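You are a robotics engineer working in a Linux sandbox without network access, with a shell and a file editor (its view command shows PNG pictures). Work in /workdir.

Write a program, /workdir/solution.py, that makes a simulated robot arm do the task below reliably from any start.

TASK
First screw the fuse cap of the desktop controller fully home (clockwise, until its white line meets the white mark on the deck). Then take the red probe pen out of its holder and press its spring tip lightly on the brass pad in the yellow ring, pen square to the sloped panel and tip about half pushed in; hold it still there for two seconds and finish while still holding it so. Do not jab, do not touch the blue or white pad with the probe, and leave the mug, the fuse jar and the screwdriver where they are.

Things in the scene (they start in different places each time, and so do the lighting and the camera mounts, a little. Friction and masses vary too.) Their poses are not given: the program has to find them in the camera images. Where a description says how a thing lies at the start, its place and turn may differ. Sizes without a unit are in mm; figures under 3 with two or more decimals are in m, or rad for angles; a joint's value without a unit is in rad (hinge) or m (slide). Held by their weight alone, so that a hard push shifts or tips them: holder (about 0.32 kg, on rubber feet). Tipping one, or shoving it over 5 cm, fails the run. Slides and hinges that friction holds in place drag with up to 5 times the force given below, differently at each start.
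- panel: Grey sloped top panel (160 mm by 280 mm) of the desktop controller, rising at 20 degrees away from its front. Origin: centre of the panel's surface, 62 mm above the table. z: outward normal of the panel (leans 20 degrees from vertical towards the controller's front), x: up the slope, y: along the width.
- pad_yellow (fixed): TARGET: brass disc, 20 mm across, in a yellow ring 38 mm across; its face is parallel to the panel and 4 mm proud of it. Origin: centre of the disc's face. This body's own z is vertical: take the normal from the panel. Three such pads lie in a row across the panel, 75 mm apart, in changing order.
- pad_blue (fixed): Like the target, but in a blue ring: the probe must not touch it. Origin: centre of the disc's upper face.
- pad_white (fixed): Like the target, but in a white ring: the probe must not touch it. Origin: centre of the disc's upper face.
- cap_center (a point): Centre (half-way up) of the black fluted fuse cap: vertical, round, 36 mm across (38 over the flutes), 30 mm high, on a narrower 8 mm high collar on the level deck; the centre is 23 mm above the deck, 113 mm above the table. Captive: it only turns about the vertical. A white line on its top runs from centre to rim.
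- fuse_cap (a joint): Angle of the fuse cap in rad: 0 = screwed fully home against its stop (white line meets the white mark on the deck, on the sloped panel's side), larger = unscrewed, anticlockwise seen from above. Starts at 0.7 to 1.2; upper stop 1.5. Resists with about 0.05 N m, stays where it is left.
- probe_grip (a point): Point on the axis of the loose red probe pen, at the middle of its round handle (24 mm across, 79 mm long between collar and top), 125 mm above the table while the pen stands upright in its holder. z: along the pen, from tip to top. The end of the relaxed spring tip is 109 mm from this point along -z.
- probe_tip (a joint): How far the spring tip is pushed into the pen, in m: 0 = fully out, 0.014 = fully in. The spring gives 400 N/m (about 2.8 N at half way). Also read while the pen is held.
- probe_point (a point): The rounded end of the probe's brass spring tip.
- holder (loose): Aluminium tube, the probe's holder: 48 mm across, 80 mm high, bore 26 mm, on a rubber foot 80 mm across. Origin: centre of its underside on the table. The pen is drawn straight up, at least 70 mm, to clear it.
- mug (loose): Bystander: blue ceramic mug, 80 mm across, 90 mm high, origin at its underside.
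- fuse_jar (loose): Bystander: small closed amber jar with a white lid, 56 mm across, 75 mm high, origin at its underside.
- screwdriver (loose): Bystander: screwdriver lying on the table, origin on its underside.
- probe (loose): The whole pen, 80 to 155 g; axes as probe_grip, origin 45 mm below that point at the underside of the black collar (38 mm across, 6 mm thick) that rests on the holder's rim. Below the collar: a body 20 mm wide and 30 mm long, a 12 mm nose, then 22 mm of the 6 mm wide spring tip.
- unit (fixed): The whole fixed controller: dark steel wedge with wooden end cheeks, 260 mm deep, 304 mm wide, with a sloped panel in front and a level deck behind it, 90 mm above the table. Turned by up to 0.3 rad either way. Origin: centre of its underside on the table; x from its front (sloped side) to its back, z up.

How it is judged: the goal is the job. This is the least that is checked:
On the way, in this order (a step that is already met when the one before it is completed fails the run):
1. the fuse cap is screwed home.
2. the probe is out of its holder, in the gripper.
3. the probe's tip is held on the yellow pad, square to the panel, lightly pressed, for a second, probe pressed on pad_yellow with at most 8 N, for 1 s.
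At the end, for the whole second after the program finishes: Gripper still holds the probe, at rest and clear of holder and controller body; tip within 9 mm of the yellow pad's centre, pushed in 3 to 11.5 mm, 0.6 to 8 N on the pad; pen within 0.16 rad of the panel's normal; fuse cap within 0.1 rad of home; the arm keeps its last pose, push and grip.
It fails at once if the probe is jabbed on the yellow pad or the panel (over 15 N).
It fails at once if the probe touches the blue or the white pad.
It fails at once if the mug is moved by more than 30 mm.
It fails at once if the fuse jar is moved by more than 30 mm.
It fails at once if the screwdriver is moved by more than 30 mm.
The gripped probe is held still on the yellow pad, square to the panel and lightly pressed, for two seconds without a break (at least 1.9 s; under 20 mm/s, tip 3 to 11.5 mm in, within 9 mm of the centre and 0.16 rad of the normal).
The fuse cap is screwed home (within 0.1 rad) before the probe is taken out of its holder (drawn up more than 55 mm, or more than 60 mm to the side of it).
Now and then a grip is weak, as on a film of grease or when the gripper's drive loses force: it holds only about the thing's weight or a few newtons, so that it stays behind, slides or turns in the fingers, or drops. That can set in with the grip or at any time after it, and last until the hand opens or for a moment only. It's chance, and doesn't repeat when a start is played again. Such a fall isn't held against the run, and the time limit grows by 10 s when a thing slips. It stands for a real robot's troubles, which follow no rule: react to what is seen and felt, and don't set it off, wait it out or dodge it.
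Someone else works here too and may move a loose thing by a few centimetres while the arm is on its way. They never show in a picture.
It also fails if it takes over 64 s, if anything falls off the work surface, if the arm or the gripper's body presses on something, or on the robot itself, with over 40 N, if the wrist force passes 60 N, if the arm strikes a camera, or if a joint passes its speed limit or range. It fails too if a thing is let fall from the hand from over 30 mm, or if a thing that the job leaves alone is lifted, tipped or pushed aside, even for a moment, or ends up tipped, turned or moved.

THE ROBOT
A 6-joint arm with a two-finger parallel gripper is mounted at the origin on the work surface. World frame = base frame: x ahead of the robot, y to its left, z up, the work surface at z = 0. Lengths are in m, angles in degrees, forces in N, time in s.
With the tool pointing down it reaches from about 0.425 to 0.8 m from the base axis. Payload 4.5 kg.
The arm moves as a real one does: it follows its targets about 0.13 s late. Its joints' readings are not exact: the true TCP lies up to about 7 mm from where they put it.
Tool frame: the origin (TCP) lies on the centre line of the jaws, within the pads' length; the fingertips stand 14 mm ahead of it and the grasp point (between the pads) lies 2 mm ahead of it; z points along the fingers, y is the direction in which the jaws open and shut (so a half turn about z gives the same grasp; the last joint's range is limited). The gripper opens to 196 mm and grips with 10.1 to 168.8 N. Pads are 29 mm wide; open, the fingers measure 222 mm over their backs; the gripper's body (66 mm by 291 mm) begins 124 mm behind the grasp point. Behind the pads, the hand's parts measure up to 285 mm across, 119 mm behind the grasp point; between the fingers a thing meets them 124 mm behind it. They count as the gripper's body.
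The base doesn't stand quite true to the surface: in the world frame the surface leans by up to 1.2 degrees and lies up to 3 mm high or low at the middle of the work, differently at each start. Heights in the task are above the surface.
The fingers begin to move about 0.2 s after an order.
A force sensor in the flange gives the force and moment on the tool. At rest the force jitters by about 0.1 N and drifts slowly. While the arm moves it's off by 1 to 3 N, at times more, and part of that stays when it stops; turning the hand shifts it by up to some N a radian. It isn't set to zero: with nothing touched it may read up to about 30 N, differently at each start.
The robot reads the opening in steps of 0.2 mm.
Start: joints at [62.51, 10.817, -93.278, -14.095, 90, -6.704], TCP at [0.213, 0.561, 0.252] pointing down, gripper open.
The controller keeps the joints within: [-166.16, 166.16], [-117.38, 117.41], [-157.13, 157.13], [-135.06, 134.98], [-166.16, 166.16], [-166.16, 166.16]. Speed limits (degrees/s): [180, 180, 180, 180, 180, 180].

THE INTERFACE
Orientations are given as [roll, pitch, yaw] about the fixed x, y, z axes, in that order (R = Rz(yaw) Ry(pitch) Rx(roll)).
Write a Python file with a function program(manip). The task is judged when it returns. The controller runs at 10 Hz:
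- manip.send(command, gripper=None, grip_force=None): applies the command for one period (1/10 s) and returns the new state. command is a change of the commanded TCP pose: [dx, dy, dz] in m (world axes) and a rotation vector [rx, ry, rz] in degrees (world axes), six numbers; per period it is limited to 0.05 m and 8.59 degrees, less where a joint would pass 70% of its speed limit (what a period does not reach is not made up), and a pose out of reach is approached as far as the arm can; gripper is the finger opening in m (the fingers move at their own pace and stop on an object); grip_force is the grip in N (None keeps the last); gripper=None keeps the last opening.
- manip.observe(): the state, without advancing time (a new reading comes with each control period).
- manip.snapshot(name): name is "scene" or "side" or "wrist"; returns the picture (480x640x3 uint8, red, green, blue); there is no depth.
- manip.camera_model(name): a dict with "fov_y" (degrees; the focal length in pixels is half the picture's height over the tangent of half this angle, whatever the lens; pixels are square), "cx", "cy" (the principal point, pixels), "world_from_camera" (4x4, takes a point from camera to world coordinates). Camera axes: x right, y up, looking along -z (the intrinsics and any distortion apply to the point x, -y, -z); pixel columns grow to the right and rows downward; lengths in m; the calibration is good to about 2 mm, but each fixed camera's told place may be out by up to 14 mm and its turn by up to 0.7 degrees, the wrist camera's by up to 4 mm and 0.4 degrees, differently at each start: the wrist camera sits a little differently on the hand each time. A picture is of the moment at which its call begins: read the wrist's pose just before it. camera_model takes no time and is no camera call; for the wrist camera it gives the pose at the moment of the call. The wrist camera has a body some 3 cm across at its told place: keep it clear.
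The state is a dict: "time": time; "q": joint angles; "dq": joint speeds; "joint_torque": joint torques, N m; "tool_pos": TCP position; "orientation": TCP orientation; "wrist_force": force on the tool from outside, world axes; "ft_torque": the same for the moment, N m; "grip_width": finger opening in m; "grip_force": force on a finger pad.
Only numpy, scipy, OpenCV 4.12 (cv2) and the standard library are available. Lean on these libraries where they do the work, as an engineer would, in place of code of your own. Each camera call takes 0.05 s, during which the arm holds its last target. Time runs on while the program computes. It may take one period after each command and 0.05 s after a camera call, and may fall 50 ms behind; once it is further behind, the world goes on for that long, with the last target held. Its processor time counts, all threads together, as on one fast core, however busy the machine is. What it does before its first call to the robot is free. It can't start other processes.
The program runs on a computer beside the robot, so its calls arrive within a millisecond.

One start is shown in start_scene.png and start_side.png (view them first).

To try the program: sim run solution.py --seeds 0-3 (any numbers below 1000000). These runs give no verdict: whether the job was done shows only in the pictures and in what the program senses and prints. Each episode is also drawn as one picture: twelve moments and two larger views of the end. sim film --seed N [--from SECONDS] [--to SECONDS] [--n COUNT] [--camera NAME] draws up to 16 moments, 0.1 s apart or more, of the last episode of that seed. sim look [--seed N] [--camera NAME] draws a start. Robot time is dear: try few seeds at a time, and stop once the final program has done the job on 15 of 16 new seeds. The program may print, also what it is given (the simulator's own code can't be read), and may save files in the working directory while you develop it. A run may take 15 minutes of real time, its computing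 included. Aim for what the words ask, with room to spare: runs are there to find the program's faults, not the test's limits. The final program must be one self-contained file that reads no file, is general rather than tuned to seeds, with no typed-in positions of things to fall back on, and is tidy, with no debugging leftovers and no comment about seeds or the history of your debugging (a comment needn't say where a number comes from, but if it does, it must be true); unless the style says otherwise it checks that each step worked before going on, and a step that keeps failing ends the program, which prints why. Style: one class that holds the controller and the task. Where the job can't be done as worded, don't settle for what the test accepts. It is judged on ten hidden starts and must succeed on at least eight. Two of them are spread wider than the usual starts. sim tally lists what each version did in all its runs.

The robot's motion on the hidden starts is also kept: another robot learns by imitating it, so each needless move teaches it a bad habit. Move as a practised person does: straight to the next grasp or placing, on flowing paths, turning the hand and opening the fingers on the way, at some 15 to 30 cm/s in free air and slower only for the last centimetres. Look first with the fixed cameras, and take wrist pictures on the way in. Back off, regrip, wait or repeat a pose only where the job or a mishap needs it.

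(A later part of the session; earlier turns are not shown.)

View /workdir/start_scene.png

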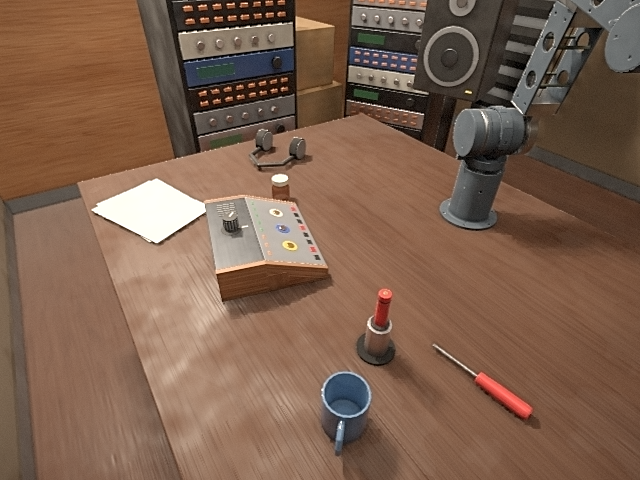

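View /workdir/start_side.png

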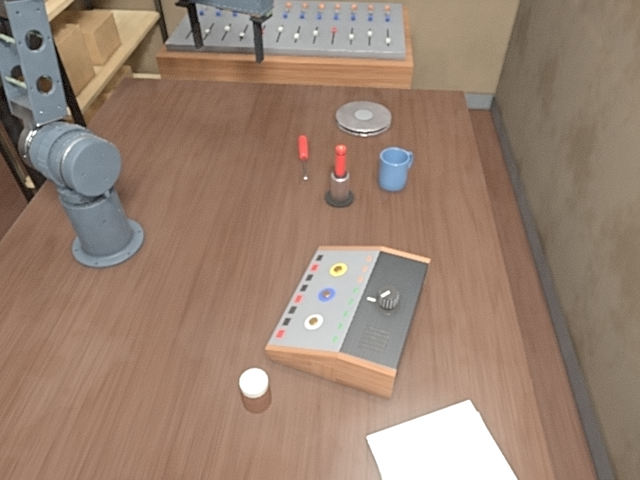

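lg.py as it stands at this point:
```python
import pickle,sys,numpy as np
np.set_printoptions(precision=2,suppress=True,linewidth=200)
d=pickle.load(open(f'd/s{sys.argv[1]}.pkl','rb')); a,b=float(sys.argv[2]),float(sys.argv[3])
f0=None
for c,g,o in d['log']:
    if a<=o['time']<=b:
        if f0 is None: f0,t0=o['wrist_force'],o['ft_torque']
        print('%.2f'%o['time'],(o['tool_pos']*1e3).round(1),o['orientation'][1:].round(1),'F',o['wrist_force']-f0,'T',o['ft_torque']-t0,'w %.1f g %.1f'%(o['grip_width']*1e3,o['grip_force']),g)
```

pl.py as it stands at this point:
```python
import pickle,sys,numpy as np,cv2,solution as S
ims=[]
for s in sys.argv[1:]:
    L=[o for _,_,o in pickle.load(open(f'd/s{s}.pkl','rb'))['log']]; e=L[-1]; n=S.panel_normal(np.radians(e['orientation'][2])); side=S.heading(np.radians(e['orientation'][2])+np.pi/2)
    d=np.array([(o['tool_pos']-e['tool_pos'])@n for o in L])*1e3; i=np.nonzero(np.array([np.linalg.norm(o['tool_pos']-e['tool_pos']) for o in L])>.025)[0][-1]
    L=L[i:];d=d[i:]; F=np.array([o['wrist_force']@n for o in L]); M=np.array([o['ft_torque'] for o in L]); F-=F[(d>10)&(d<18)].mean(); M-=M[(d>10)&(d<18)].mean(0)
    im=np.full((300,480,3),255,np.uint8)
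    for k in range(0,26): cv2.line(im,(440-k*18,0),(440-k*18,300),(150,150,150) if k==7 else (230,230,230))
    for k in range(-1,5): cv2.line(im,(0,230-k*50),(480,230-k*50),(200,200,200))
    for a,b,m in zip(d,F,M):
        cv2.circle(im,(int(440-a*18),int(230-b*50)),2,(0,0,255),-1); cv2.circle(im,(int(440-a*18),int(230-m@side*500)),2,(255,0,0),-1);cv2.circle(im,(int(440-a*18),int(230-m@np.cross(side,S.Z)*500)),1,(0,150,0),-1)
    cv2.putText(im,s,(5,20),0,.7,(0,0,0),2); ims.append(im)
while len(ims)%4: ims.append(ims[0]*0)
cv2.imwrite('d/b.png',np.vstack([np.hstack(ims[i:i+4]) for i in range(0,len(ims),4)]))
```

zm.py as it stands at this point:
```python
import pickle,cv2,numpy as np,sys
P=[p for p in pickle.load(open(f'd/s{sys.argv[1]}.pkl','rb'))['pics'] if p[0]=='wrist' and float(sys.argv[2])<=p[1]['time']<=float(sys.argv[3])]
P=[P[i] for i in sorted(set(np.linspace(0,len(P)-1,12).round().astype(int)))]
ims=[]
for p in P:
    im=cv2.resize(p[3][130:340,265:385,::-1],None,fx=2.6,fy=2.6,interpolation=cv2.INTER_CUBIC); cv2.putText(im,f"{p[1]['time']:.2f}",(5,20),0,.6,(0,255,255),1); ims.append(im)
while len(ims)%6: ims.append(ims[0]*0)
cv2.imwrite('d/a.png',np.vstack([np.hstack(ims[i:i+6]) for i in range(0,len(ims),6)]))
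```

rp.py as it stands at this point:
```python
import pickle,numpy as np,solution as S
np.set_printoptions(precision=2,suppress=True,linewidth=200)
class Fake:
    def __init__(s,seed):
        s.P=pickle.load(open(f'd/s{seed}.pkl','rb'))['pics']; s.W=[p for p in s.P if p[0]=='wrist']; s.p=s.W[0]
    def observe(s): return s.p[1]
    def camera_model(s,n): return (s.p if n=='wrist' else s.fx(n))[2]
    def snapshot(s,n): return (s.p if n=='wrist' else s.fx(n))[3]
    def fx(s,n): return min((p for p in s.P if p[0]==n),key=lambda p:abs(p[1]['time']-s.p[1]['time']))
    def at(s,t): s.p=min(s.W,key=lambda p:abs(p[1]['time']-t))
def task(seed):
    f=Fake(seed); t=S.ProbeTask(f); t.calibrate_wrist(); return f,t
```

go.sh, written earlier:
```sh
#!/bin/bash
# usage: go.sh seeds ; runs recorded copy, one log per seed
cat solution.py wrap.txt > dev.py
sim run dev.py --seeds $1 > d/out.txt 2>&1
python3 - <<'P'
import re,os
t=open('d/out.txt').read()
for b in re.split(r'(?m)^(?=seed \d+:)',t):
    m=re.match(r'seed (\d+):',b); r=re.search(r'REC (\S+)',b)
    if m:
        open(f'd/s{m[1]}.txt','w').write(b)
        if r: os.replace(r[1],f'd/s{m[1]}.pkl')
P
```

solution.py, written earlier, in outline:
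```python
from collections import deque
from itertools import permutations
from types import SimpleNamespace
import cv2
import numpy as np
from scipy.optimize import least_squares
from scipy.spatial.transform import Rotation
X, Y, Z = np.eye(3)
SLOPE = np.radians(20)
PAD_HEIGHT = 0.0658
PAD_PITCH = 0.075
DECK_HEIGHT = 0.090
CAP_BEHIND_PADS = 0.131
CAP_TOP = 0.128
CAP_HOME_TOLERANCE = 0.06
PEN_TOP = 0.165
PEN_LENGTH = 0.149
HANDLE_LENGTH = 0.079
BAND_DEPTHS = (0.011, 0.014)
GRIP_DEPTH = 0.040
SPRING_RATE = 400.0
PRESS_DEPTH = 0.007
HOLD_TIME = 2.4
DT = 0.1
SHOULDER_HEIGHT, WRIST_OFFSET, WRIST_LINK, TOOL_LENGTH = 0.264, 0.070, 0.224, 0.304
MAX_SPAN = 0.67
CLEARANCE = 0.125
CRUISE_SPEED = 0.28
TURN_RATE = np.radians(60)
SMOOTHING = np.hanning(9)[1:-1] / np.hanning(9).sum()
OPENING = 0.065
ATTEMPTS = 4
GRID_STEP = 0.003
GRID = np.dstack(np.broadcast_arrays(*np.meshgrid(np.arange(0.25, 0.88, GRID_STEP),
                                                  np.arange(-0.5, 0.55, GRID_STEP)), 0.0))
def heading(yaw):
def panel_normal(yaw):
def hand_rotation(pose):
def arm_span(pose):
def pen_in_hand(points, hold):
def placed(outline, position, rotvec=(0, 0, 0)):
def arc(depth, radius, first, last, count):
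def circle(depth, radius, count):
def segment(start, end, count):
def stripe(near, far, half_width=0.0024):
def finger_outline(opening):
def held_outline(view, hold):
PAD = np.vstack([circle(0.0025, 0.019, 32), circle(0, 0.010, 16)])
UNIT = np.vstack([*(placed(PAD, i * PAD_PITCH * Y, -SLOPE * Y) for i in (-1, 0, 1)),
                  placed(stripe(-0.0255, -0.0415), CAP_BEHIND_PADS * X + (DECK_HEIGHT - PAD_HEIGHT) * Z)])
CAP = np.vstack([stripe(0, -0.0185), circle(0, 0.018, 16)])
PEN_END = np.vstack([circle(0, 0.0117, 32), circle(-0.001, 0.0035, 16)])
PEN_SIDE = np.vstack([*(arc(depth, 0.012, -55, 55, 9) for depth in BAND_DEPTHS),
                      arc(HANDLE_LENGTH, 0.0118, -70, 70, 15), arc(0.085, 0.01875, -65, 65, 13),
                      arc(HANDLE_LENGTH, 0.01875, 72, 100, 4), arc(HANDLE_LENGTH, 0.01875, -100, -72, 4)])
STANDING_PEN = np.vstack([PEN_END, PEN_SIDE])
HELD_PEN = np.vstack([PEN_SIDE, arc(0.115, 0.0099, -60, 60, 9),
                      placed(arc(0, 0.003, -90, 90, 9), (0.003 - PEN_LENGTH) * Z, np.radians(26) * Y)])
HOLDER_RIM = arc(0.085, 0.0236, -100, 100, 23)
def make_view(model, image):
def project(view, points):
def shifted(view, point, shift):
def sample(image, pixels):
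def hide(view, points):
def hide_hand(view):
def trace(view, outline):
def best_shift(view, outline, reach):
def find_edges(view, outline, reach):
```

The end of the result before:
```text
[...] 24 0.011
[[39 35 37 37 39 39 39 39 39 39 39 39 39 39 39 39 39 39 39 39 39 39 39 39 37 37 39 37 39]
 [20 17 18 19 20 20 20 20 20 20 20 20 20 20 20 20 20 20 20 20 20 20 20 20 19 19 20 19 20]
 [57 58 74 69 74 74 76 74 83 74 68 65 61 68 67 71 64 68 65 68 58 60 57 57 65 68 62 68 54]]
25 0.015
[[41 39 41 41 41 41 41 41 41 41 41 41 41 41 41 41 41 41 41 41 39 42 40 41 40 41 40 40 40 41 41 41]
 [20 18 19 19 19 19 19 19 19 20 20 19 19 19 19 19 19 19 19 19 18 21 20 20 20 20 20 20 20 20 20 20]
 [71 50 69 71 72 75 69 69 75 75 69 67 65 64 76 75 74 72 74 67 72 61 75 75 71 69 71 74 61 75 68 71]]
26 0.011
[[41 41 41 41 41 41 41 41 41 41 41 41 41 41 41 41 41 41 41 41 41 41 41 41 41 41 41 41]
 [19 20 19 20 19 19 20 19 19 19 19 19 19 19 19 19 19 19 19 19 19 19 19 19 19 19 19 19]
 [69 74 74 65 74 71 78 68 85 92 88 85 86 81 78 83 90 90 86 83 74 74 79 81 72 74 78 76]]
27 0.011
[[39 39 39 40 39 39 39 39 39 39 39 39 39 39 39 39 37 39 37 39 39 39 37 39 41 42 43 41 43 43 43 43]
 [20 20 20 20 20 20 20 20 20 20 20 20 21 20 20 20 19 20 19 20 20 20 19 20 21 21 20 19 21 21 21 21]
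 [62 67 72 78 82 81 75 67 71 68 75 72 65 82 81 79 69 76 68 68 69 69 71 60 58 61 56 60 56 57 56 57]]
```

```bash
cd /workdir; ./go.sh 30-41; grep -v "REC\|drawn\|printed" d/out.txt | sed 's/(forces.*limit)//'
```

```text
seed 30: ran (22.47 s, 0.23 s of it while the program computed)
  peaks : {'wrist_N': 5.5, 'joint_speed': 0.34}
      8.3 s  cap is home (-0.018 rad, stop felt)
     13.4 s  pen is out of its holder
     21.2 s  holding the tip on the yellow pad with 2.3 N
seed 31: ran (24.48 s, 0.23 s of it while the program computed)
  peaks : {'wrist_N': 25.7, 'joint_speed': 0.42}
      7.9 s  cap is home (-0.005 rad, stop felt)
     11.7 s  pen slid 16 mm and turned -0.16 rad in the fingers
     11.7 s  pen did not come out cleanly: gripping again
     15.3 s  pen is out of its holder
     23.2 s  holding the tip on the yellow pad with 3.9 N
seed 32: ran (20.55 s, 0.25 s of it while the program computed)
  peaks : {'wrist_N': 8.51, 'joint_speed': 0.4}
      7.8 s  cap is home (0.038 rad, stop felt)
      9.2 s  pen is not where expected: lining up again
     12.5 s  pen is out of its holder
     19.2 s  holding the tip on the yellow pad with 3.2 N
seed 33: ran (25.62 s, 0.22 s of it while the program computed)
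  peaks : {'wrist_N': 18.95, 'joint_speed': 0.39}
      8.2 s  cap is home (0.036 rad, stop felt)
     12.1 s  pen slid 7 mm and turned 0.01 rad in the fingers
     12.4 s  pen slid 24 mm and turned -0.01 rad in the fingers
     12.4 s  pen did not come out cleanly: gripping again
     16.2 s  pen is out of its holder
     24.3 s  holding the tip on the yellow pad with 2.7 N
seed 34: ran (21.76 s, 0.21 s of it while the program computed)
  peaks : {'wrist_N': 11.35, 'joint_speed': 0.3}
      7.8 s  cap is home (0.014 rad, stop felt)
     12.8 s  pen is out of its holder
     20.4 s  holding the tip on the yellow pad with 3.2 N
seed 35: ran (22.46 s, 0.21 s of it while the program computed)
  peaks : {'wrist_N': 7.18, 'joint_speed': 0.29}
      8.3 s  cap is home (-0.004 rad, stop felt)
     13.4 s  pen is out of its holder
     21.2 s  holding the tip on the yellow pad with 3.6 N
seed 36: ran (26.22 s, 0.23 s of it while the program computed)
  peaks : {'wrist_N': 13.96, 'joint_speed': 0.31}
      7.8 s  cap is home (-0.000 rad, stop felt)
     12.7 s  pen slid 18 mm and turned 0.00 rad in the fingers
     12.7 s  pen did not come out cleanly: gripping again
     13.0 s  pen slid 15 mm and turned -0.00 rad in the fingers
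     16.3 s  pen is out of its holder
     24.9 s  holding the tip on the yellow pad with 2.6 N
seed 37: ran (21.75 s, 0.2 s of it while the program computed)
  peaks : {'wrist_N': 16.88, 'joint_speed': 0.29}
      8.3 s  cap is home (0.004 rad, stop felt)
     13.0 s  pen is out of its holder
     20.4 s  holding the tip on the yellow pad with 3.0 N
seed 38: ran (24.18 s, 0.23 s of it while the program computed)
  peaks : {'wrist_N': 19.48, 'joint_speed': 0.28}
      8.5 s  cap is home (0.004 rad, stop felt)
     14.0 s  pen is out of its holder
     22.9 s  holding the tip on the yellow pad with 3.7 N
seed 39: ran (24.67 s, 0.12 s of it while the program computed)
  peaks : {'wrist_N': 16.45, 'joint_speed': 0.33}
      8.6 s  cap is home (-0.005 rad, stop felt)
     12.6 s  pen slid 10 mm and turned 0.01 rad in the fingers
     12.9 s  pen slid 25 mm and turned -0.00 rad in the fingers
     12.9 s  pen did not come out cleanly: gripping again
     13.1 s  pen slid 16 mm and turned 0.00 rad in the fingers
     16.7 s  pen is out of its holder
     23.4 s  holding the tip on the yellow pad with 2.9 N
seed 40: ran (22.1 s, 0.2 s of it while the program computed)
  peaks : {'wrist_N': 9.94, 'joint_speed': 0.29}
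      8.2 s  cap is home (-0.018 rad, stop felt)
     13.2 s  pen is out of its holder
     20.8 s  holding the tip on the yellow pad with 3.0 N
seed 41: ran (23.35 s, 0.25 s of it while the program computed)
  peaks : {'wrist_N': 7.28, 'joint_speed': 0.29}
      8.3 s  cap is home (0.005 rad, stop felt)
     13.2 s  pen is out of its holder
     22.1 s  holding the tip on the yellow pad with 3.1 N
12 run
```

```bash
cd /workdir; python3 lg.py 31 11 13.4; echo; python3 lg.py 33 11.5 13.8; echo; python3 lg.py 36 11.9 14;echo;  python3 lg.py 39 12 14.2; python3 pl.py 30 31 32 33 34 35 36 37 38 39 40 41; python3 zm.py 31 10.3 14.6; sim tally
```

View /workdir/d/b.png

View /workdir/d/a.png

```text
11.08 [660.2 177.5 140.1] [20.  25.5] F [0. 0. 0.] T [0. 0. 0.] w 65.0 g 0.0 0.065
11.18 [660.2 177.5 136.7] [20.  25.5] F [-0.47 -0.51  0.67] T [0.   0.01 0.02] w 65.0 g 0.0 0.0
11.28 [660.3 177.5 135.3] [20.  25.5] F [ 0.28 -0.58  0.8 ] T [-0.04  0.02  0.02] w 65.0 g 0.0 0.0
11.38 [660.4 177.5 134.9] [20.  25.5] F [ 0.44 -0.58  0.92] T [-0.    0.01  0.03] w 51.2 g 0.0 0.0
11.48 [660.4 177.6 134.8] [20.  25.5] F [ 0.44 -0.26  0.73] T [-0.    0.02  0.03] w 30.1 g 0.0 0.0
11.58 [660.3 177.6 134.7] [20.  25.6] F [ 0.6  -0.24  1.32] T [-0.08  0.08  0.06] w 23.3 g 40.0 0.0
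11.68 [660.3 177.6 134.7] [20.  25.5] F [ 0.6  -0.85  1.28] T [-0.08  0.04  0.04] w 23.3 g 40.0 0.0
11.83 [660.2 177.6 134.7] [20.  25.6] F [ 0.86 -0.44  1.07] T [ 0.   -0.04  0.02] w 22.7 g 100.0 0.0
11.93 [660.1 177.6 134.7] [20.  25.6] F [ 0.9  -0.17  0.25] T [ 0.02 -0.07  0.  ] w 22.7 g 100.0 0.0
12.08 [660.1 177.6 134.9] [20.  25.6] F [ 0.73 -0.67 -0.27] T [ 0.04 -0.1   0.03] w 23.6 g 15.0 0.0
12.18 [660.1 177.6 135.2] [20.  25.6] F [ 0.53 -0.51 -0.85] T [ 0.04 -0.11  0.02] w 23.6 g 15.0 0.0
12.33 [660.1 177.6 136.3] [20.  25.6] F [ 0.4  -0.64 -1.48] T [ 0.04 -0.12  0.  ] w 23.6 g 15.0 0.0
12.43 [660.  177.6 137.9] [20.1 25.6] F [ 0.46  0.08 -1.4 ] T [ 0.06 -0.14  0.03] w 23.6 g 15.0 0.0
12.53 [660.  177.6 141.3] [20.1 25.6] F [ 0.35 -0.38 -2.4 ] T [ 0.04 -0.11  0.01] w 23.6 g 15.0 0.0
12.63 [660.2 177.6 145.7] [20.  25.6] F [-0.06  0.41 -0.63] T [ 0.05 -0.11  0.01] w 23.6 g 15.0 0.0
12.73 [660.3 177.7 149.6] [20.  25.6] F [-0.27  0.29 -0.97] T [ 0.03 -0.09  0.  ] w 23.6 g 15.0 0.0
12.83 [660.3 177.7 152.1] [20.  25.6] F [-0.64 -0.4  -1.14] T [ 0.04 -0.08  0.03] w 23.6 g 15.0 0.065
12.93 [660.3 177.6 153.3] [20.  25.6] F [-0.33 -0.69 -0.55] T [ 0.04 -0.09  0.02] w 23.6 g 15.0 0.065
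13.03 [660.4 177.7 153.8] [20.  25.5] F [-0.39 -0.59  0.5 ] T [-0.03  0.02  0.02] w 37.4 g 0.0 0.065
13.13 [660.3 177.7 153.9] [20.  25.5] F [-0.3  -0.67  0.43] T [-0.01  0.02  0.03] w 57.8 g 0.0 0.065
13.23 [660.3 177.6 153.9] [20.  25.5] F [ 0.14 -0.64  0.36] T [-0.01  0.02  0.01] w 64.1 g 0.0 0.065
13.33 [660.3 177.6 153.9] [20.  25.5] F [-0.16 -0.5   0.75] T [-0.04  0.01  0.03] w 65.0 g 0.0 0.065

11.57 [624.2 241.4 113.6] [20.  12.9] F [0. 0. 0.] T [0. 0. 0.] w 30.1 g 0.0 0.0
11.67 [624.3 241.3 113.6] [20.  12.9] F [-0.42  0.11  0.71] T [ 0.06  0.18 -0.05] w 23.3 g 40.0 0.0
11.77 [624.3 241.3 113.6] [20.  12.9] F [-0.48  0.1   0.86] T [ 0.05  0.17 -0.04] w 23.3 g 40.0 0.0
11.87 [624.1 241.3 113.6] [20.  12.9] F [ 0.02 -0.51 -0.57] T [ 0.01 -0.05 -0.01] w 23.8 g 3.7 0.0
12.02 [623.5 241.1 115.7] [20.2 12.9] F [ 0.19  0.54 -1.59] T [ 0.04 -0.06 -0.02] w 23.8 g 3.0 0.0
12.12 [623.6 241.1 121.4] [20.2 12.9] F [-0.32 -0.52 -1.25] T [ 0.06 -0.05 -0.02] w 23.8 g 3.0 0.0
12.27 [624.3 241.3 134.2] [20.  12.9] F [-0.51  0.07 -2.54] T [ 0.07 -0.05 -0.03] w 23.8 g 3.0 0.0
12.37 [624.  241.3 145.9] [20.1 12.9] F [-0.01 -1.57 -0.9 ] T [ 0.06 -0.03 -0.04] w 23.8 g 3.0 0.0
12.52 [624.8 241.5 162.6] [19.9 12.9] F [1.08 0.22 1.12] T [ 0.01 -0.02 -0.03] w 22.7 g 100.0 0.0
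12.62 [624.2 241.3 164. ] [20.  12.9] F [ 0.52 -0.34 -1.5 ] T [ 0.01 -0.07 -0.01] w 22.7 g 100.0 0.0
12.77 [624.  241.2 164.1] [20.  12.9] F [ 0.13 -0.14 -0.76] T [ 0.03 -0.07 -0.03] w 23.6 g 15.0 0.0
12.87 [624.  241.2 164.1] [20.  12.9] F [ 0.33 -0.09 -1.33] T [ 0.03 -0.09 -0.02] w 23.6 g 15.0 0.0
13.02 [624.3 241.3 163.3] [20.  12.9] F [ 0.88  0.14 -0.67] T [ 0.02 -0.08 -0.03] w 23.6 g 15.0 0.0
13.12 [624.3 241.3 161.5] [19.9 12.9] F [-0.12 -0.26 -0.74] T [ 0.01 -0.09 -0.04] w 23.6 g 15.0 0.0
13.22 [624.3 241.3 158.5] [19.9 12.9] F [ 0.66 -0.25 -0.8 ] T [ 0.01 -0.08 -0.01] w 23.6 g 15.0 0.0
13.32 [624.2 241.3 154.9] [20.  12.9] F [ 0.43 -1.25 -0.46] T [ 0.02 -0.08 -0.01] w 23.6 g 15.0 0.0
13.42 [624.1 241.3 151.8] [20.  12.9] F [ 0.4  -0.25 -0.67] T [ 0.03 -0.1   0.  ] w 23.6 g 15.0 0.0
13.52 [624.1 241.3 150.1] [20.  12.9] F [ 0.49 -0.06 -1.44] T [ 0.02 -0.09 -0.01] w 23.6 g 15.0 0.065
13.62 [624.1 241.3 149.4] [20.  12.9] F [ 0.13 -0.1  -1.12] T [ 0.02 -0.09 -0.01] w 23.6 g 15.0 0.065
13.72 [624.3 241.3 149.4] [20.  12.9] F [ 0.64 -0.31  0.05] T [ 0.02  0.02 -0.02] w 37.4 g 0.0 0.065

11.93 [510.2 366.9 121.4] [20.  17.8] F [0. 0. 0.] T [0. 0. 0.] w 51.2 g 0.0 0.0
12.03 [510.2 366.9 121.4] [20.  17.8] F [ 0.09  0.14 -0.13] T [ 0.03  0.01 -0.  ] w 30.1 g 0.0 0.0
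12.12 [510.2 366.9 121.4] [20.  17.8] F [-0.66  0.05  0.4 ] T [ 0.08  0.16 -0.01] w 23.3 g 40.0 0.0
12.22 [510.2 366.9 121.4] [20.  17.8] F [-0.16  0.16  0.45] T [ 0.07  0.15 -0.02] w 23.3 g 40.0 0.0
12.38 [509.9 366.7 121.4] [20.  17.8] F [-0.58 -0.23 -0.7 ] T [ 0.08 -0.04 -0.01] w 23.8 g 3.0 0.0
12.47 [509.5 366.5 123.1] [20.2 17.8] F [-0.53  0.4  -2.22] T [ 0.1  -0.05 -0.02] w 23.8 g 2.8 0.0
12.62 [509.9 366.6 130.9] [20.1 17.8] F [-0.71 -1.19 -2.57] T [ 0.05 -0.07 -0.01] w 23.8 g 2.8 0.0
12.72 [509.8 366.6 140. ] [20.1 17.8] F [-0.23  0.49 -3.56] T [ 0.09 -0.07 -0.01] w 23.8 g 2.8 0.0
12.88 [510.6 367.  154.4] [19.9 17.8] F [-0.13  0.59  0.82] T [-0.01  0.02 -0.01] w 23.8 g 2.8 0.0
12.97 [510.1 366.7 155.6] [20.  17.8] F [ 0.28  0.29 -0.99] T [ 0.05 -0.06 -0.  ] w 23.8 g 2.8 0.0
13.12 [509.9 366.6 155.6] [20.  17.8] F [-0.16  0.34 -1.9 ] T [ 0.05 -0.1  -0.03] w 23.6 g 15.0 0.0
13.22 [509.8 366.6 155.6] [20.  17.8] F [ 0.15  0.37 -2.27] T [ 0.05 -0.12 -0.  ] w 23.6 g 15.0 0.0
13.32 [509.7 366.5 155.8] [20.  17.8] F [ 0.07 -0.03 -2.47] T [ 0.03 -0.11 -0.01] w 23.6 g 15.0 0.0
13.43 [509.7 366.5 156.3] [20.  17.8] F [ 0.19 -0.2  -2.33] T [ 0.04 -0.12 -0.02] w 23.6 g 15.0 0.0
13.53 [509.7 366.5 156.9] [20.  17.8] F [-0.03 -0.55 -2.06] T [ 0.03 -0.1  -0.  ] w 23.6 g 15.0 0.0
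13.62 [509.6 366.5 157.4] [20.  17.8] F [-0.64 -0.47 -2.14] T [ 0.04 -0.11 -0.01] w 23.6 g 15.0 0.065
13.72 [509.6 366.4 157.7] [20.  17.8] F [-0.33 -0.2  -2.12] T [ 0.06 -0.13  0.  ] w 23.6 g 15.0 0.065
13.82 [509.6 366.5 158. ] [20.  17.8] F [-0.69 -0.39 -1.22] T [ 0.02 -0.01 -0.02] w 37.4 g 0.0 0.065
13.93 [509.6 366.5 158. ] [20.  17.8] F [-0.71 -0.36 -1.55] T [ 0.01 -0.02  0.  ] w 57.8 g 0.0 0.065

12.07 [559.9 104.6 126.6] [20.   6.6] F [0. 0. 0.] T [0. 0. 0.] w 30.1 g 0.0 0.0
12.18 [560.  104.6 126.6] [20.   6.6] F [-0.37  0.53  3.36] T [ 0.16  0.52 -0.06] w 23.3 g 40.0 0.0
12.28 [560.  104.6 126.6] [20.   6.6] F [-0.31  0.63  2.9 ] T [ 0.29  0.49 -0.08] w 23.3 g 40.0 0.0
12.38 [559.7 104.5 126.6] [20.   6.6] F [-0.12 -0.03 -1.44] T [ 0.01 -0.08  0.01] w 23.8 g 7.5 0.0
12.53 [559.2 104.4 128.9] [20.2  6.6] F [-1.06  0.39 -2.37] T [ 0.03 -0.06  0.  ] w 23.8 g 6.4 0.0
12.62 [559.3 104.4 134.9] [20.1  6.6] F [-0.17 -0.28 -2.73] T [ 0.01 -0.05 -0.  ] w 23.8 g 6.4 0.0
12.78 [559.9 104.4 147.3] [20.   6.6] F [-0.43  0.26 -2.93] T [ 0.01 -0.08  0.02] w 23.8 g 6.4 0.0
12.88 [559.7 104.4 159. ] [20.1  6.6] F [-0.27 -0.98 -2.17] T [-0.01 -0.04 -0.  ] w 23.8 g 6.4 0.0
13.03 [560.7 104.4 175.7] [19.9  6.6] F [ 0.1  -0.52  1.08] T [-0.05  0.05 -0.01] w 23.6 g 6.4 0.0
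13.12 [560.  104.3 177. ] [20.   6.6] F [-0.67 -0.08 -1.17] T [-0.04 -0.04  0.02] w 23.6 g 6.4 0.0
13.28 [559.6 104.3 177.1] [20.   6.6] F [-0.39  0.69 -2.42] T [ 0.03 -0.11  0.  ] w 23.3 g 15.0 0.0
13.38 [559.6 104.3 177.2] [20.   6.6] F [ 0.23  0.24 -2.61] T [ 0.02 -0.11 -0.  ] w 23.3 g 15.0 0.0
13.47 [559.7 104.3 177.6] [20.   6.6] F [ 0.42  0.02 -2.54] T [ 0.03 -0.1  -0.  ] w 23.3 g 15.0 0.0
13.57 [559.8 104.3 178.4] [20.   6.6] F [-0.05  0.55 -2.57] T [ 0.01 -0.12 -0.01] w 23.3 g 15.0 0.0
13.68 [559.8 104.3 179.3] [20.   6.6] F [-1.18  0.01 -2.24] T [ 0.02 -0.08  0.01] w 23.3 g 15.0 0.0
13.78 [559.9 104.3 180.1] [20.   6.6] F [-0.61 -0.24 -2.21] T [-0.   -0.09 -0.  ] w 23.3 g 15.0 0.065
13.88 [559.9 104.3 180.6] [20.   6.6] F [-0.89 -0.   -1.85] T [ 0.01 -0.09 -0.01] w 23.3 g 15.0 0.065
13.97 [560.  104.3 181. ] [20.   6.6] F [-0.45 -0.07 -0.83] T [-0.    0.02  0.01] w 36.9 g 0.0 0.065
14.07 [560.  104.3 181. ] [20.   6.6] F [-0.85 -0.63 -0.76] T [-0.01  0.03 -0.01] w 57.6 g 0.0 0.065
14.18 [559.9 104.3 181. ] [20.   6.6] F [-0.92 -0.36 -0.89] T [ 0.    0.02 -0.01] w 64.1 g 0.0 0.065
version 1, probe0.py: 12 runs, on seeds 0-11; peak wrist force 0 N, highest fall 0 mm, largest shift of a thing to be left alone 0 mm
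version 2, probe1.py: 2 runs, on seeds 1,7; peak wrist force 4 N, highest fall 0 mm, largest shift of a thing to be left alone 0 mm
version 3, dev.py: 1 runs, on seeds 7; peak wrist force 9 N, highest fall 0 mm, largest shift of a thing to be left alone 0 mm
version 4, dev.py: 6 runs, on seeds 0-5; peak wrist force 22 N, highest fall 0 mm, largest shift of a thing to be left alone 0 mm
version 5, dev.py: 8 runs, on seeds 20-27; peak wrist force 30 N, highest fall 30 mm, largest shift of a thing to be left alone 0 mm
version 6, dev.py: 12 runs, on seeds 30-41; peak wrist force 26 N, highest fall 10 mm, largest shift of a thing to be left alone 0 mm
The program as it stands hasn't run.
```

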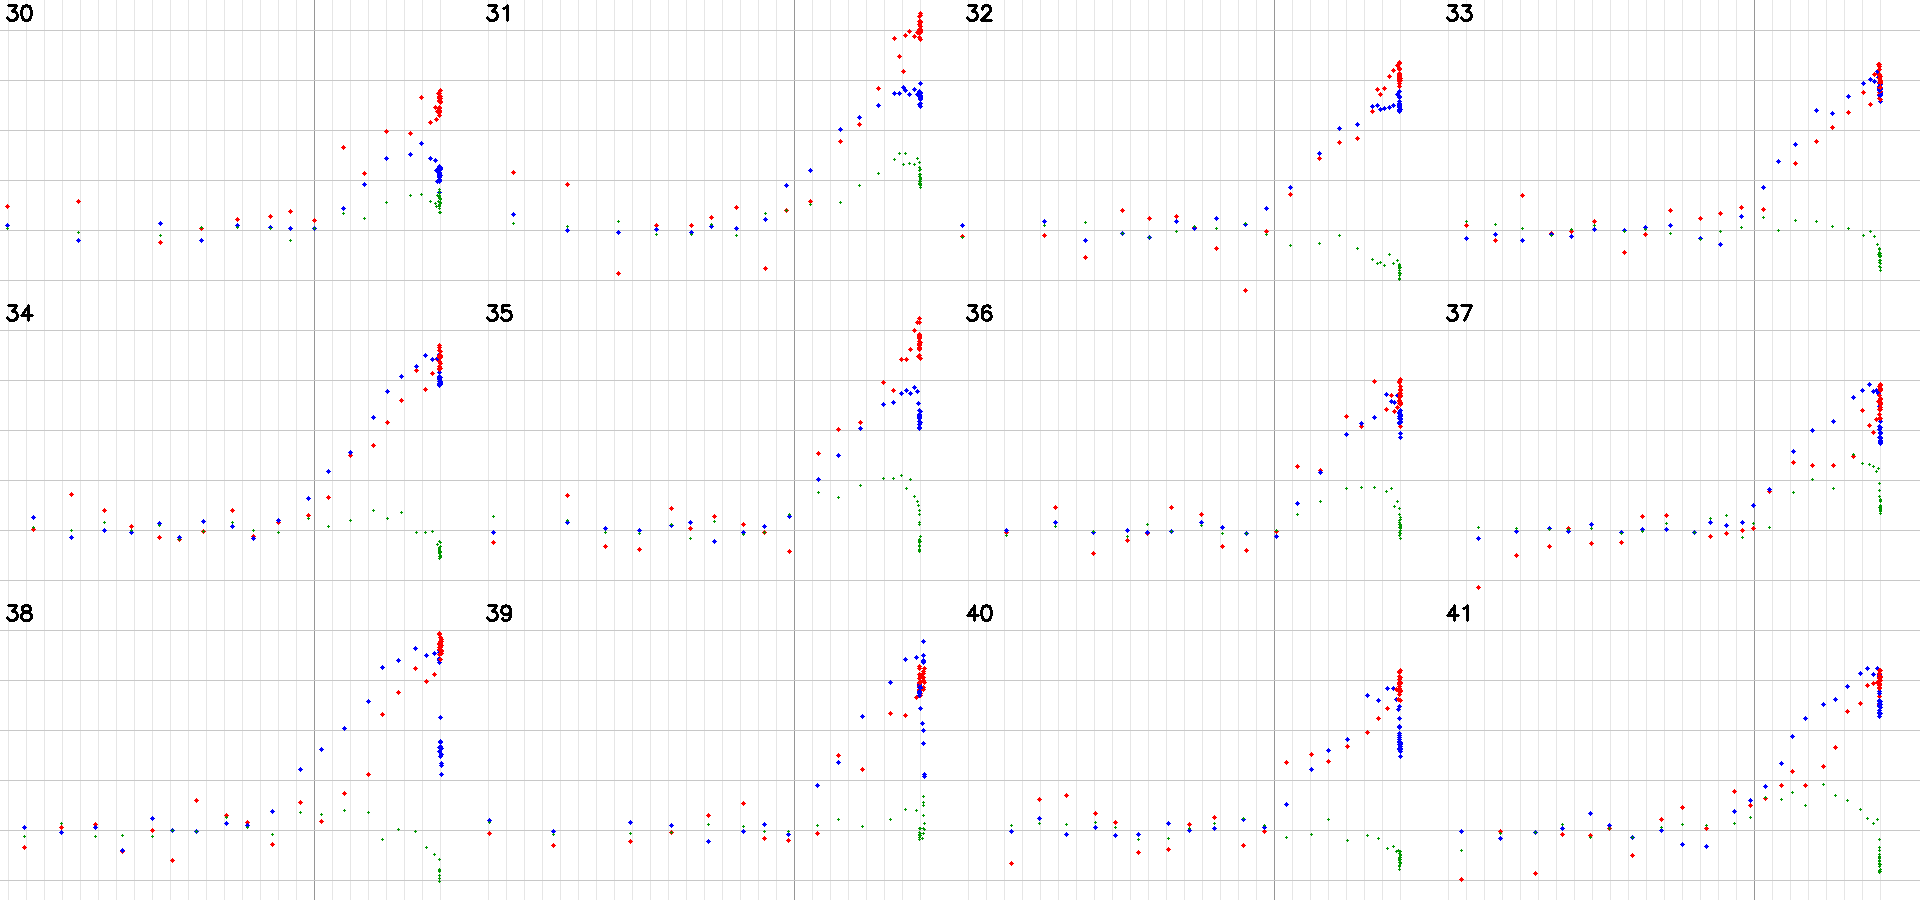

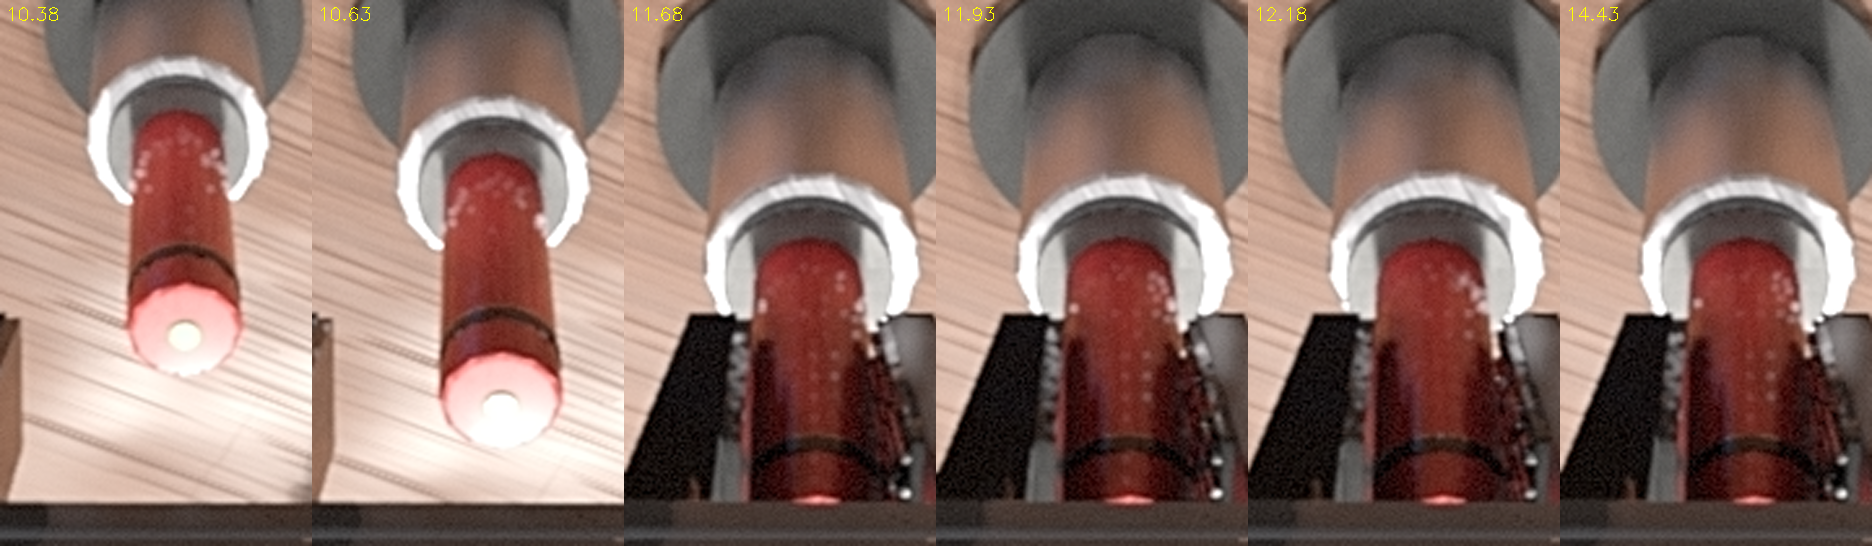

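```bash
cd /workdir; cat > replay.py <<'E'
import sys,pickle,numpy as np,importlib
import solution as S
np.set_printoptions(precision=1,suppress=True,linewidth=200)
from rp import *
for seed in sys.argv[1:]:
    f,t=task(seed); t.survey(); print('seed',seed,t.unit*1e3,t.pen_top*1e3)
    for p in f.W[1:]:
        f.p=p; t.state=p[1]; t.ticks=0
        if p[1]['grip_width']<.03: break
        if abs(p[1]['orientation'][1])<1.5:
            t.watch_cap(); print('  cap %.2f'%p[1]['time'],p[1]['tool_pos']*1e3,t.cap*1e3,t.cap_angle and round(t.cap_angle,3))
        else:
            t.watch_pen(); print('  pen %.2f'%p[1]['time'],p[1]['tool_pos']*1e3,t.pen_top*1e3,t.pen_seen)
E
python3 replay.py 26 32 31; python3 lg.py 31 4.5 7.3; python3 lg.py 32 8 11 | cut -c1-45
```

```text
seed 26 [584.82 -88.96  65.8  120.  ] [635.4  173.31 165.  ]
  cap 3.38 [661.46  -5.04 244.73] [714.87 -73.28 128.  ] None
  cap 3.62 [692.72 -44.84 240.84] [714.87 -73.28 128.  ] None
  cap 3.88 [710.25 -67.12 224.11] [711.1  -72.27 123.95] 0.904
  cap 4.12 [715.29 -72.64 195.08] [711.14 -71.81 123.2 ] 0.875
  cap 4.38 [715.04 -72.76 164.81] [711.22 -71.78 123.58] 0.868
  cap 8.03 [711.83 -71.6  169.72] [711.04 -72.61 123.58] 0.008
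  pen 8.88 [688.34   3.68 242.94] [635.4  173.31 165.  ] False
  pen 9.12 [671.97  57.49 246.53] [635.4  173.31 165.  ] False
  pen 9.38 [655.97 109.83 249.22] [635.4  173.31 165.  ] False
  pen 9.62 [643.01 151.13 247.9 ] [635.4  173.31 165.  ] False
  pen 10.28 [635.49 173.41 197.92] [627.71 171.7  156.78] True
  pen 10.53 [635.22 173.53 195.83] [627.19 171.51 156.36] True
  pen 10.78 [632.91 173.09 196.97] [626.9  171.38 155.82] True
  pen 11.03 [629.48 172.39 191.8 ] [627.17 171.38 155.55] True
  pen 11.28 [627.73 172.02 176.58] [627.58 171.36 155.86] True
  pen 11.53 [627.71 172.01 156.51] [626.85 170.74 153.79] True
seed 32 [ 486.75 -108.     65.8  -120.  ] [551.58 120.77 165.  ]
  cap 3.40 [579.7  -60.39 244.34] [ 616.81 -123.69  128.  ] None
  cap 3.65 [ 602.87 -100.31  239.91] [ 616.81 -123.69  128.  ] None
  cap 3.90 [ 615.11 -119.75  223.91] [ 623.89 -120.36  126.76] 0.785
  cap 4.15 [ 617.55 -123.52  194.72] [ 623.47 -119.96  126.83] 0.793
  cap 4.40 [ 618.27 -123.76  164.49] [ 623.36 -120.13  126.87] 0.81
  cap 7.75 [ 623.89 -120.03  172.46] [ 623.64 -119.56  131.3 ] 0.03
  pen 8.50 [608.09 -69.05 242.96] [551.58 120.77 165.  ] False
  pen 8.75 [592.94 -16.98 246.31] [551.58 120.77 165.  ] False
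  pen 9.00 [577.22  36.33 248.45] [551.58 120.77 165.  ] False
  pen 9.25 [563.02  84.2  246.97] [558.34 128.23 166.15] True
  pen 9.50 [556.62 105.32 240.5 ] [558.81 125.92 165.8 ] True
  pen 9.75 [557.08 111.1  233.99] [558.48 126.1  164.27] True
  pen 10.00 [558.2  120.64 216.98] [557.9  125.77 162.47] True
  pen 10.25 [558.86 125.72 195.91] [558.14 125.32 163.23] True
  pen 10.50 [558.99 126.12 175.44] [558.62 125.32 164.21] True
seed 31 [ 467.51 -142.1    65.8    -0.  ] [650.55 164.49 165.  ]
  cap 3.38 [560.31 -71.64 244.61] [ 609.65 -128.44  127.13] None
  cap 3.63 [ 583.14 -113.96  240.39] [ 608.22 -129.29  125.42] 0.742
  cap 3.88 [ 597.47 -134.75  224.69] [ 608.41 -129.84  124.53] 0.696
  cap 4.13 [ 603.66 -136.42  196.37] [ 608.55 -129.8   124.71] 0.689
  cap 4.38 [ 607.03 -132.37  168.07] [ 608.42 -130.    124.65] 0.696
  cap 7.93 [ 608.08 -129.24  170.69] [ 606.73 -129.85  123.87] -0.009
  pen 8.88 [623.44 -23.87 244.97] [650.55 164.49 165.  ] False
  pen 9.13 [631.88  32.34 247.35] [657.63 175.5  167.  ] True
  pen 9.38 [640.6   87.12 249.89] [658.58 175.53 171.4 ] True
  pen 9.63 [649.58 136.95 251.53] [659.56 176.42 174.11] True
  pen 9.88 [655.88 166.93 244.38] [659.94 177.09 174.87] True
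  pen 10.13 [659.08 175.43 222.89] [660.38 177.45 175.38] True
  pen 10.38 [659.79 176.29 196.18] [660.08 177.16 173.75] True
  pen 10.63 [660.28 176.87 173.53] [660.08 177.2  173.29] True
4.53 [ 607.8 -130.7  154.2] [ 0. 95.] F [0. 0. 0.] T [0. 0. 0.] w 65.0 g 0.0 0.065
4.63 [ 608.6 -130.2  145.9] [ 0. 95.] F [-0.01  0.37 -0.28] T [-0.01 -0.01 -0.01] w 65.0 g 0.0 0.065
4.73 [ 608.6 -129.8  136.5] [ 0. 95.] F [ 0.19  0.95 -1.23] T [ 0.02 -0.02  0.01] w 65.0 g 0.0 0.065
4.83 [ 608.6 -129.7  128.1] [ 0. 95.] F [-0.7   0.88 -1.46] T [ 0.   -0.02 -0.02] w 65.0 g 0.0 0.065
4.93 [ 608.5 -129.6  121.6] [ 0. 95.] F [-0.58  1.34 -0.3 ] T [-0.01 -0.01 -0.  ] w 65.0 g 0.0 0.065
5.03 [ 608.5 -129.6  117.5] [ 0. 95.] F [-0.52  0.77 -1.41] T [-0.01 -0.02  0.01] w 65.0 g 0.0 0.02
5.13 [ 608.6 -129.7  115.4] [ 0. 95.] F [-0.17  0.77 -0.99] T [-0.01 -0.03  0.02] w 65.0 g 0.0 0.02
5.23 [ 608.7 -129.7  114.8] [ 0. 95.] F [-0.59 -0.02 -0.63] T [-0.01 -0.03 -0.02] w 51.2 g 0.0 0.02
5.33 [ 608.8 -129.7  114.7] [ 0. 95.] F [ 0.99 -0.77 -1.27] T [-0.22 -0.35 -0.01] w 36.0 g 12.1 0.02
5.43 [ 608.8 -129.7  114.7] [ 0. 95.] F [ 0.05 -0.5  -0.2 ] T [-0.17 -0.23  0.03] w 35.8 g 16.9 0.02
5.53 [ 608.8 -129.7  114.7] [ 0.  94.7] F [ 0.34 -0.18  0.02] T [-0.13 -0.2   0.08] w 35.8 g 21.9 0.02
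5.63 [ 608.8 -129.7  114.7] [ 0.  93.9] F [-1.2   0.19  0.49] T [-0.16 -0.07  0.07] w 35.6 g 26.9 0.02
5.73 [ 608.8 -129.7  114.7] [ 0.  92.1] F [-1.78 -0.21  2.26] T [-0.13  0.36  0.09] w 35.6 g 31.9 0.02
5.83 [ 608.7 -129.7  114.7] [ 0.  89.1] F [-4.08  0.08  4.15] T [-0.08  1.14  0.1 ] w 35.6 g 34.8 0.02
5.93 [ 608.7 -129.7  114.6] [ 0.  85.1] F [-8.56  1.68  6.95] T [0.08 2.19 0.12] w 35.6 g 34.8 0.02
6.03 [ 608.6 -129.7  114.6] [ 0.  80.4] F [-11.53   1.36  12.  ] T [0.47 3.29 0.12] w 35.6 g 34.8 0.02
6.13 [ 608.6 -129.6  114.5] [ 0.  75.4] F [-15.12   3.36  17.33] T [0.85 4.38 0.12] w 35.6 g 34.7 0.02
6.23 [ 608.5 -129.6  114.5] [ 0.  70.6] F [-14.35   3.4   19.38] T [0.97 4.6  0.14] w 35.6 g 34.7 0.02
6.33 [ 608.4 -129.6  114.5] [ 0.  66.2] F [-12.25   1.77  17.72] T [0.84 3.8  0.14] w 35.6 g 34.7 0.02
6.43 [ 608.3 -129.5  114.5] [ 0.  62.5] F [-10.37   2.24  15.72] T [0.86 3.32 0.15] w 35.6 g 34.7 0.02
6.53 [ 608.2 -129.5  114.5] [ 0.  59.6] F [-8.42  2.61 14.73] T [0.86 2.87 0.18] w 35.6 g 34.7 0.02
6.63 [ 608.1 -129.5  114.6] [-0.  57.5] F [-7.48  1.62 14.45] T [0.85 2.46 0.17] w 35.6 g 34.7 0.02
6.73 [ 608.1 -129.5  114.6] [-0. 56.] F [-5.98  1.46 12.62] T [0.75 2.06 0.17] w 35.6 g 34.7 0.02
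6.83 [ 608.1 -129.4  114.6] [-0. 55.] F [-4.52 -0.09 11.36] T [0.66 1.73 0.19] w 35.6 g 34.7 0.02
6.93 [ 608.1 -129.4  114.6] [-0.  54.1] F [-3.11  0.06 11.08] T [0.55 1.41 0.32] w 35.6 g 34.7 0.02
7.03 [ 608.  -129.4  114.6] [-0.  53.5] F [-2.28  0.02 10.19] T [0.48 1.13 0.72] w 35.6 g 34.7 0.02
7.13 [ 608.  -129.4  114.6] [-0.  52.9] F [-1.71 -0.34  9.21] T [0.43 0.99 1.03] w 35.6 g 34.7 0.065
7.23 [ 608.  -129.4  114.6] [-0.  52.8] F [-0.86 -1.05  8.94] T [0.41 0.87 1.12] w 35.6 g 34.6 0.065
8.00 [ 623.6 -119.9  209.5] [ 0.  41.5] F [0.
8.10 [ 623.4 -118.9  223.4] [ 0.1 41.4] F [-0
8.20 [ 622.  -114.9  233.2] [ 0.4 40.9] F [-1
8.30 [ 619.  -105.7  238.9] [ 1.2 40. ] F [-1
8.40 [614.3 -90.2 241.6] [ 2.5 38.4] F [-0.13
8.50 [608.1 -69.  243. ] [ 4.2 36.3] F [-2.  
8.65 [599.4 -39.4 244.5] [ 6.6 33.5] F [-0.07
8.75 [592.9 -17.  246.3] [ 8.4 31.2] F [-1.38
8.90 [583.8  14.1 247.6] [11.  28.2] F [-0.92
9.00 [577.2  36.3 248.5] [12.9 25.9] F [0.09 
9.15 [568.4  65.7 248.7] [15.3 23.1] F [ 0.41
9.25 [563.   84.2 247. ] [16.8 21.1] F [0.03 
9.40 [557.  102.9 241.6] [18.4 19.4] F [-0.87
9.50 [556.6 105.3 240.5] [18.6 19.1] F [-0.82
9.65 [556.4 107.7 237.7] [18.9 18.8] F [-1.85
9.75 [557.1 111.1 234. ] [19.  18.6] F [-1.76
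9.90 [557.6 116.7 225.2] [19.4 18.3] F [-1.66
10.00 [558.2 120.6 217. ] [19.6 18. ] F [-0.9
10.15 [558.3 124.5 204.4] [19.9 17.7] F [-1.0
10.25 [558.9 125.7 195.9] [19.9 17.6] F [-0.6
10.40 [558.6 126.1 183.8] [20.  17.5] F [-0.7
10.50 [559.  126.1 175.4] [20.  17.5] F [-0.1
10.65 [558.5 126.1 162.8] [20.  17.5] F [ 0.1
10.75 [558.8 126.1 154.2] [20.  17.5] F [0.69
10.85 [558.4 126.  144.4] [20.  17.5] F [-0.1
10.95 [558.3 126.  136.1] [20.  17.5] F [-0.8
```

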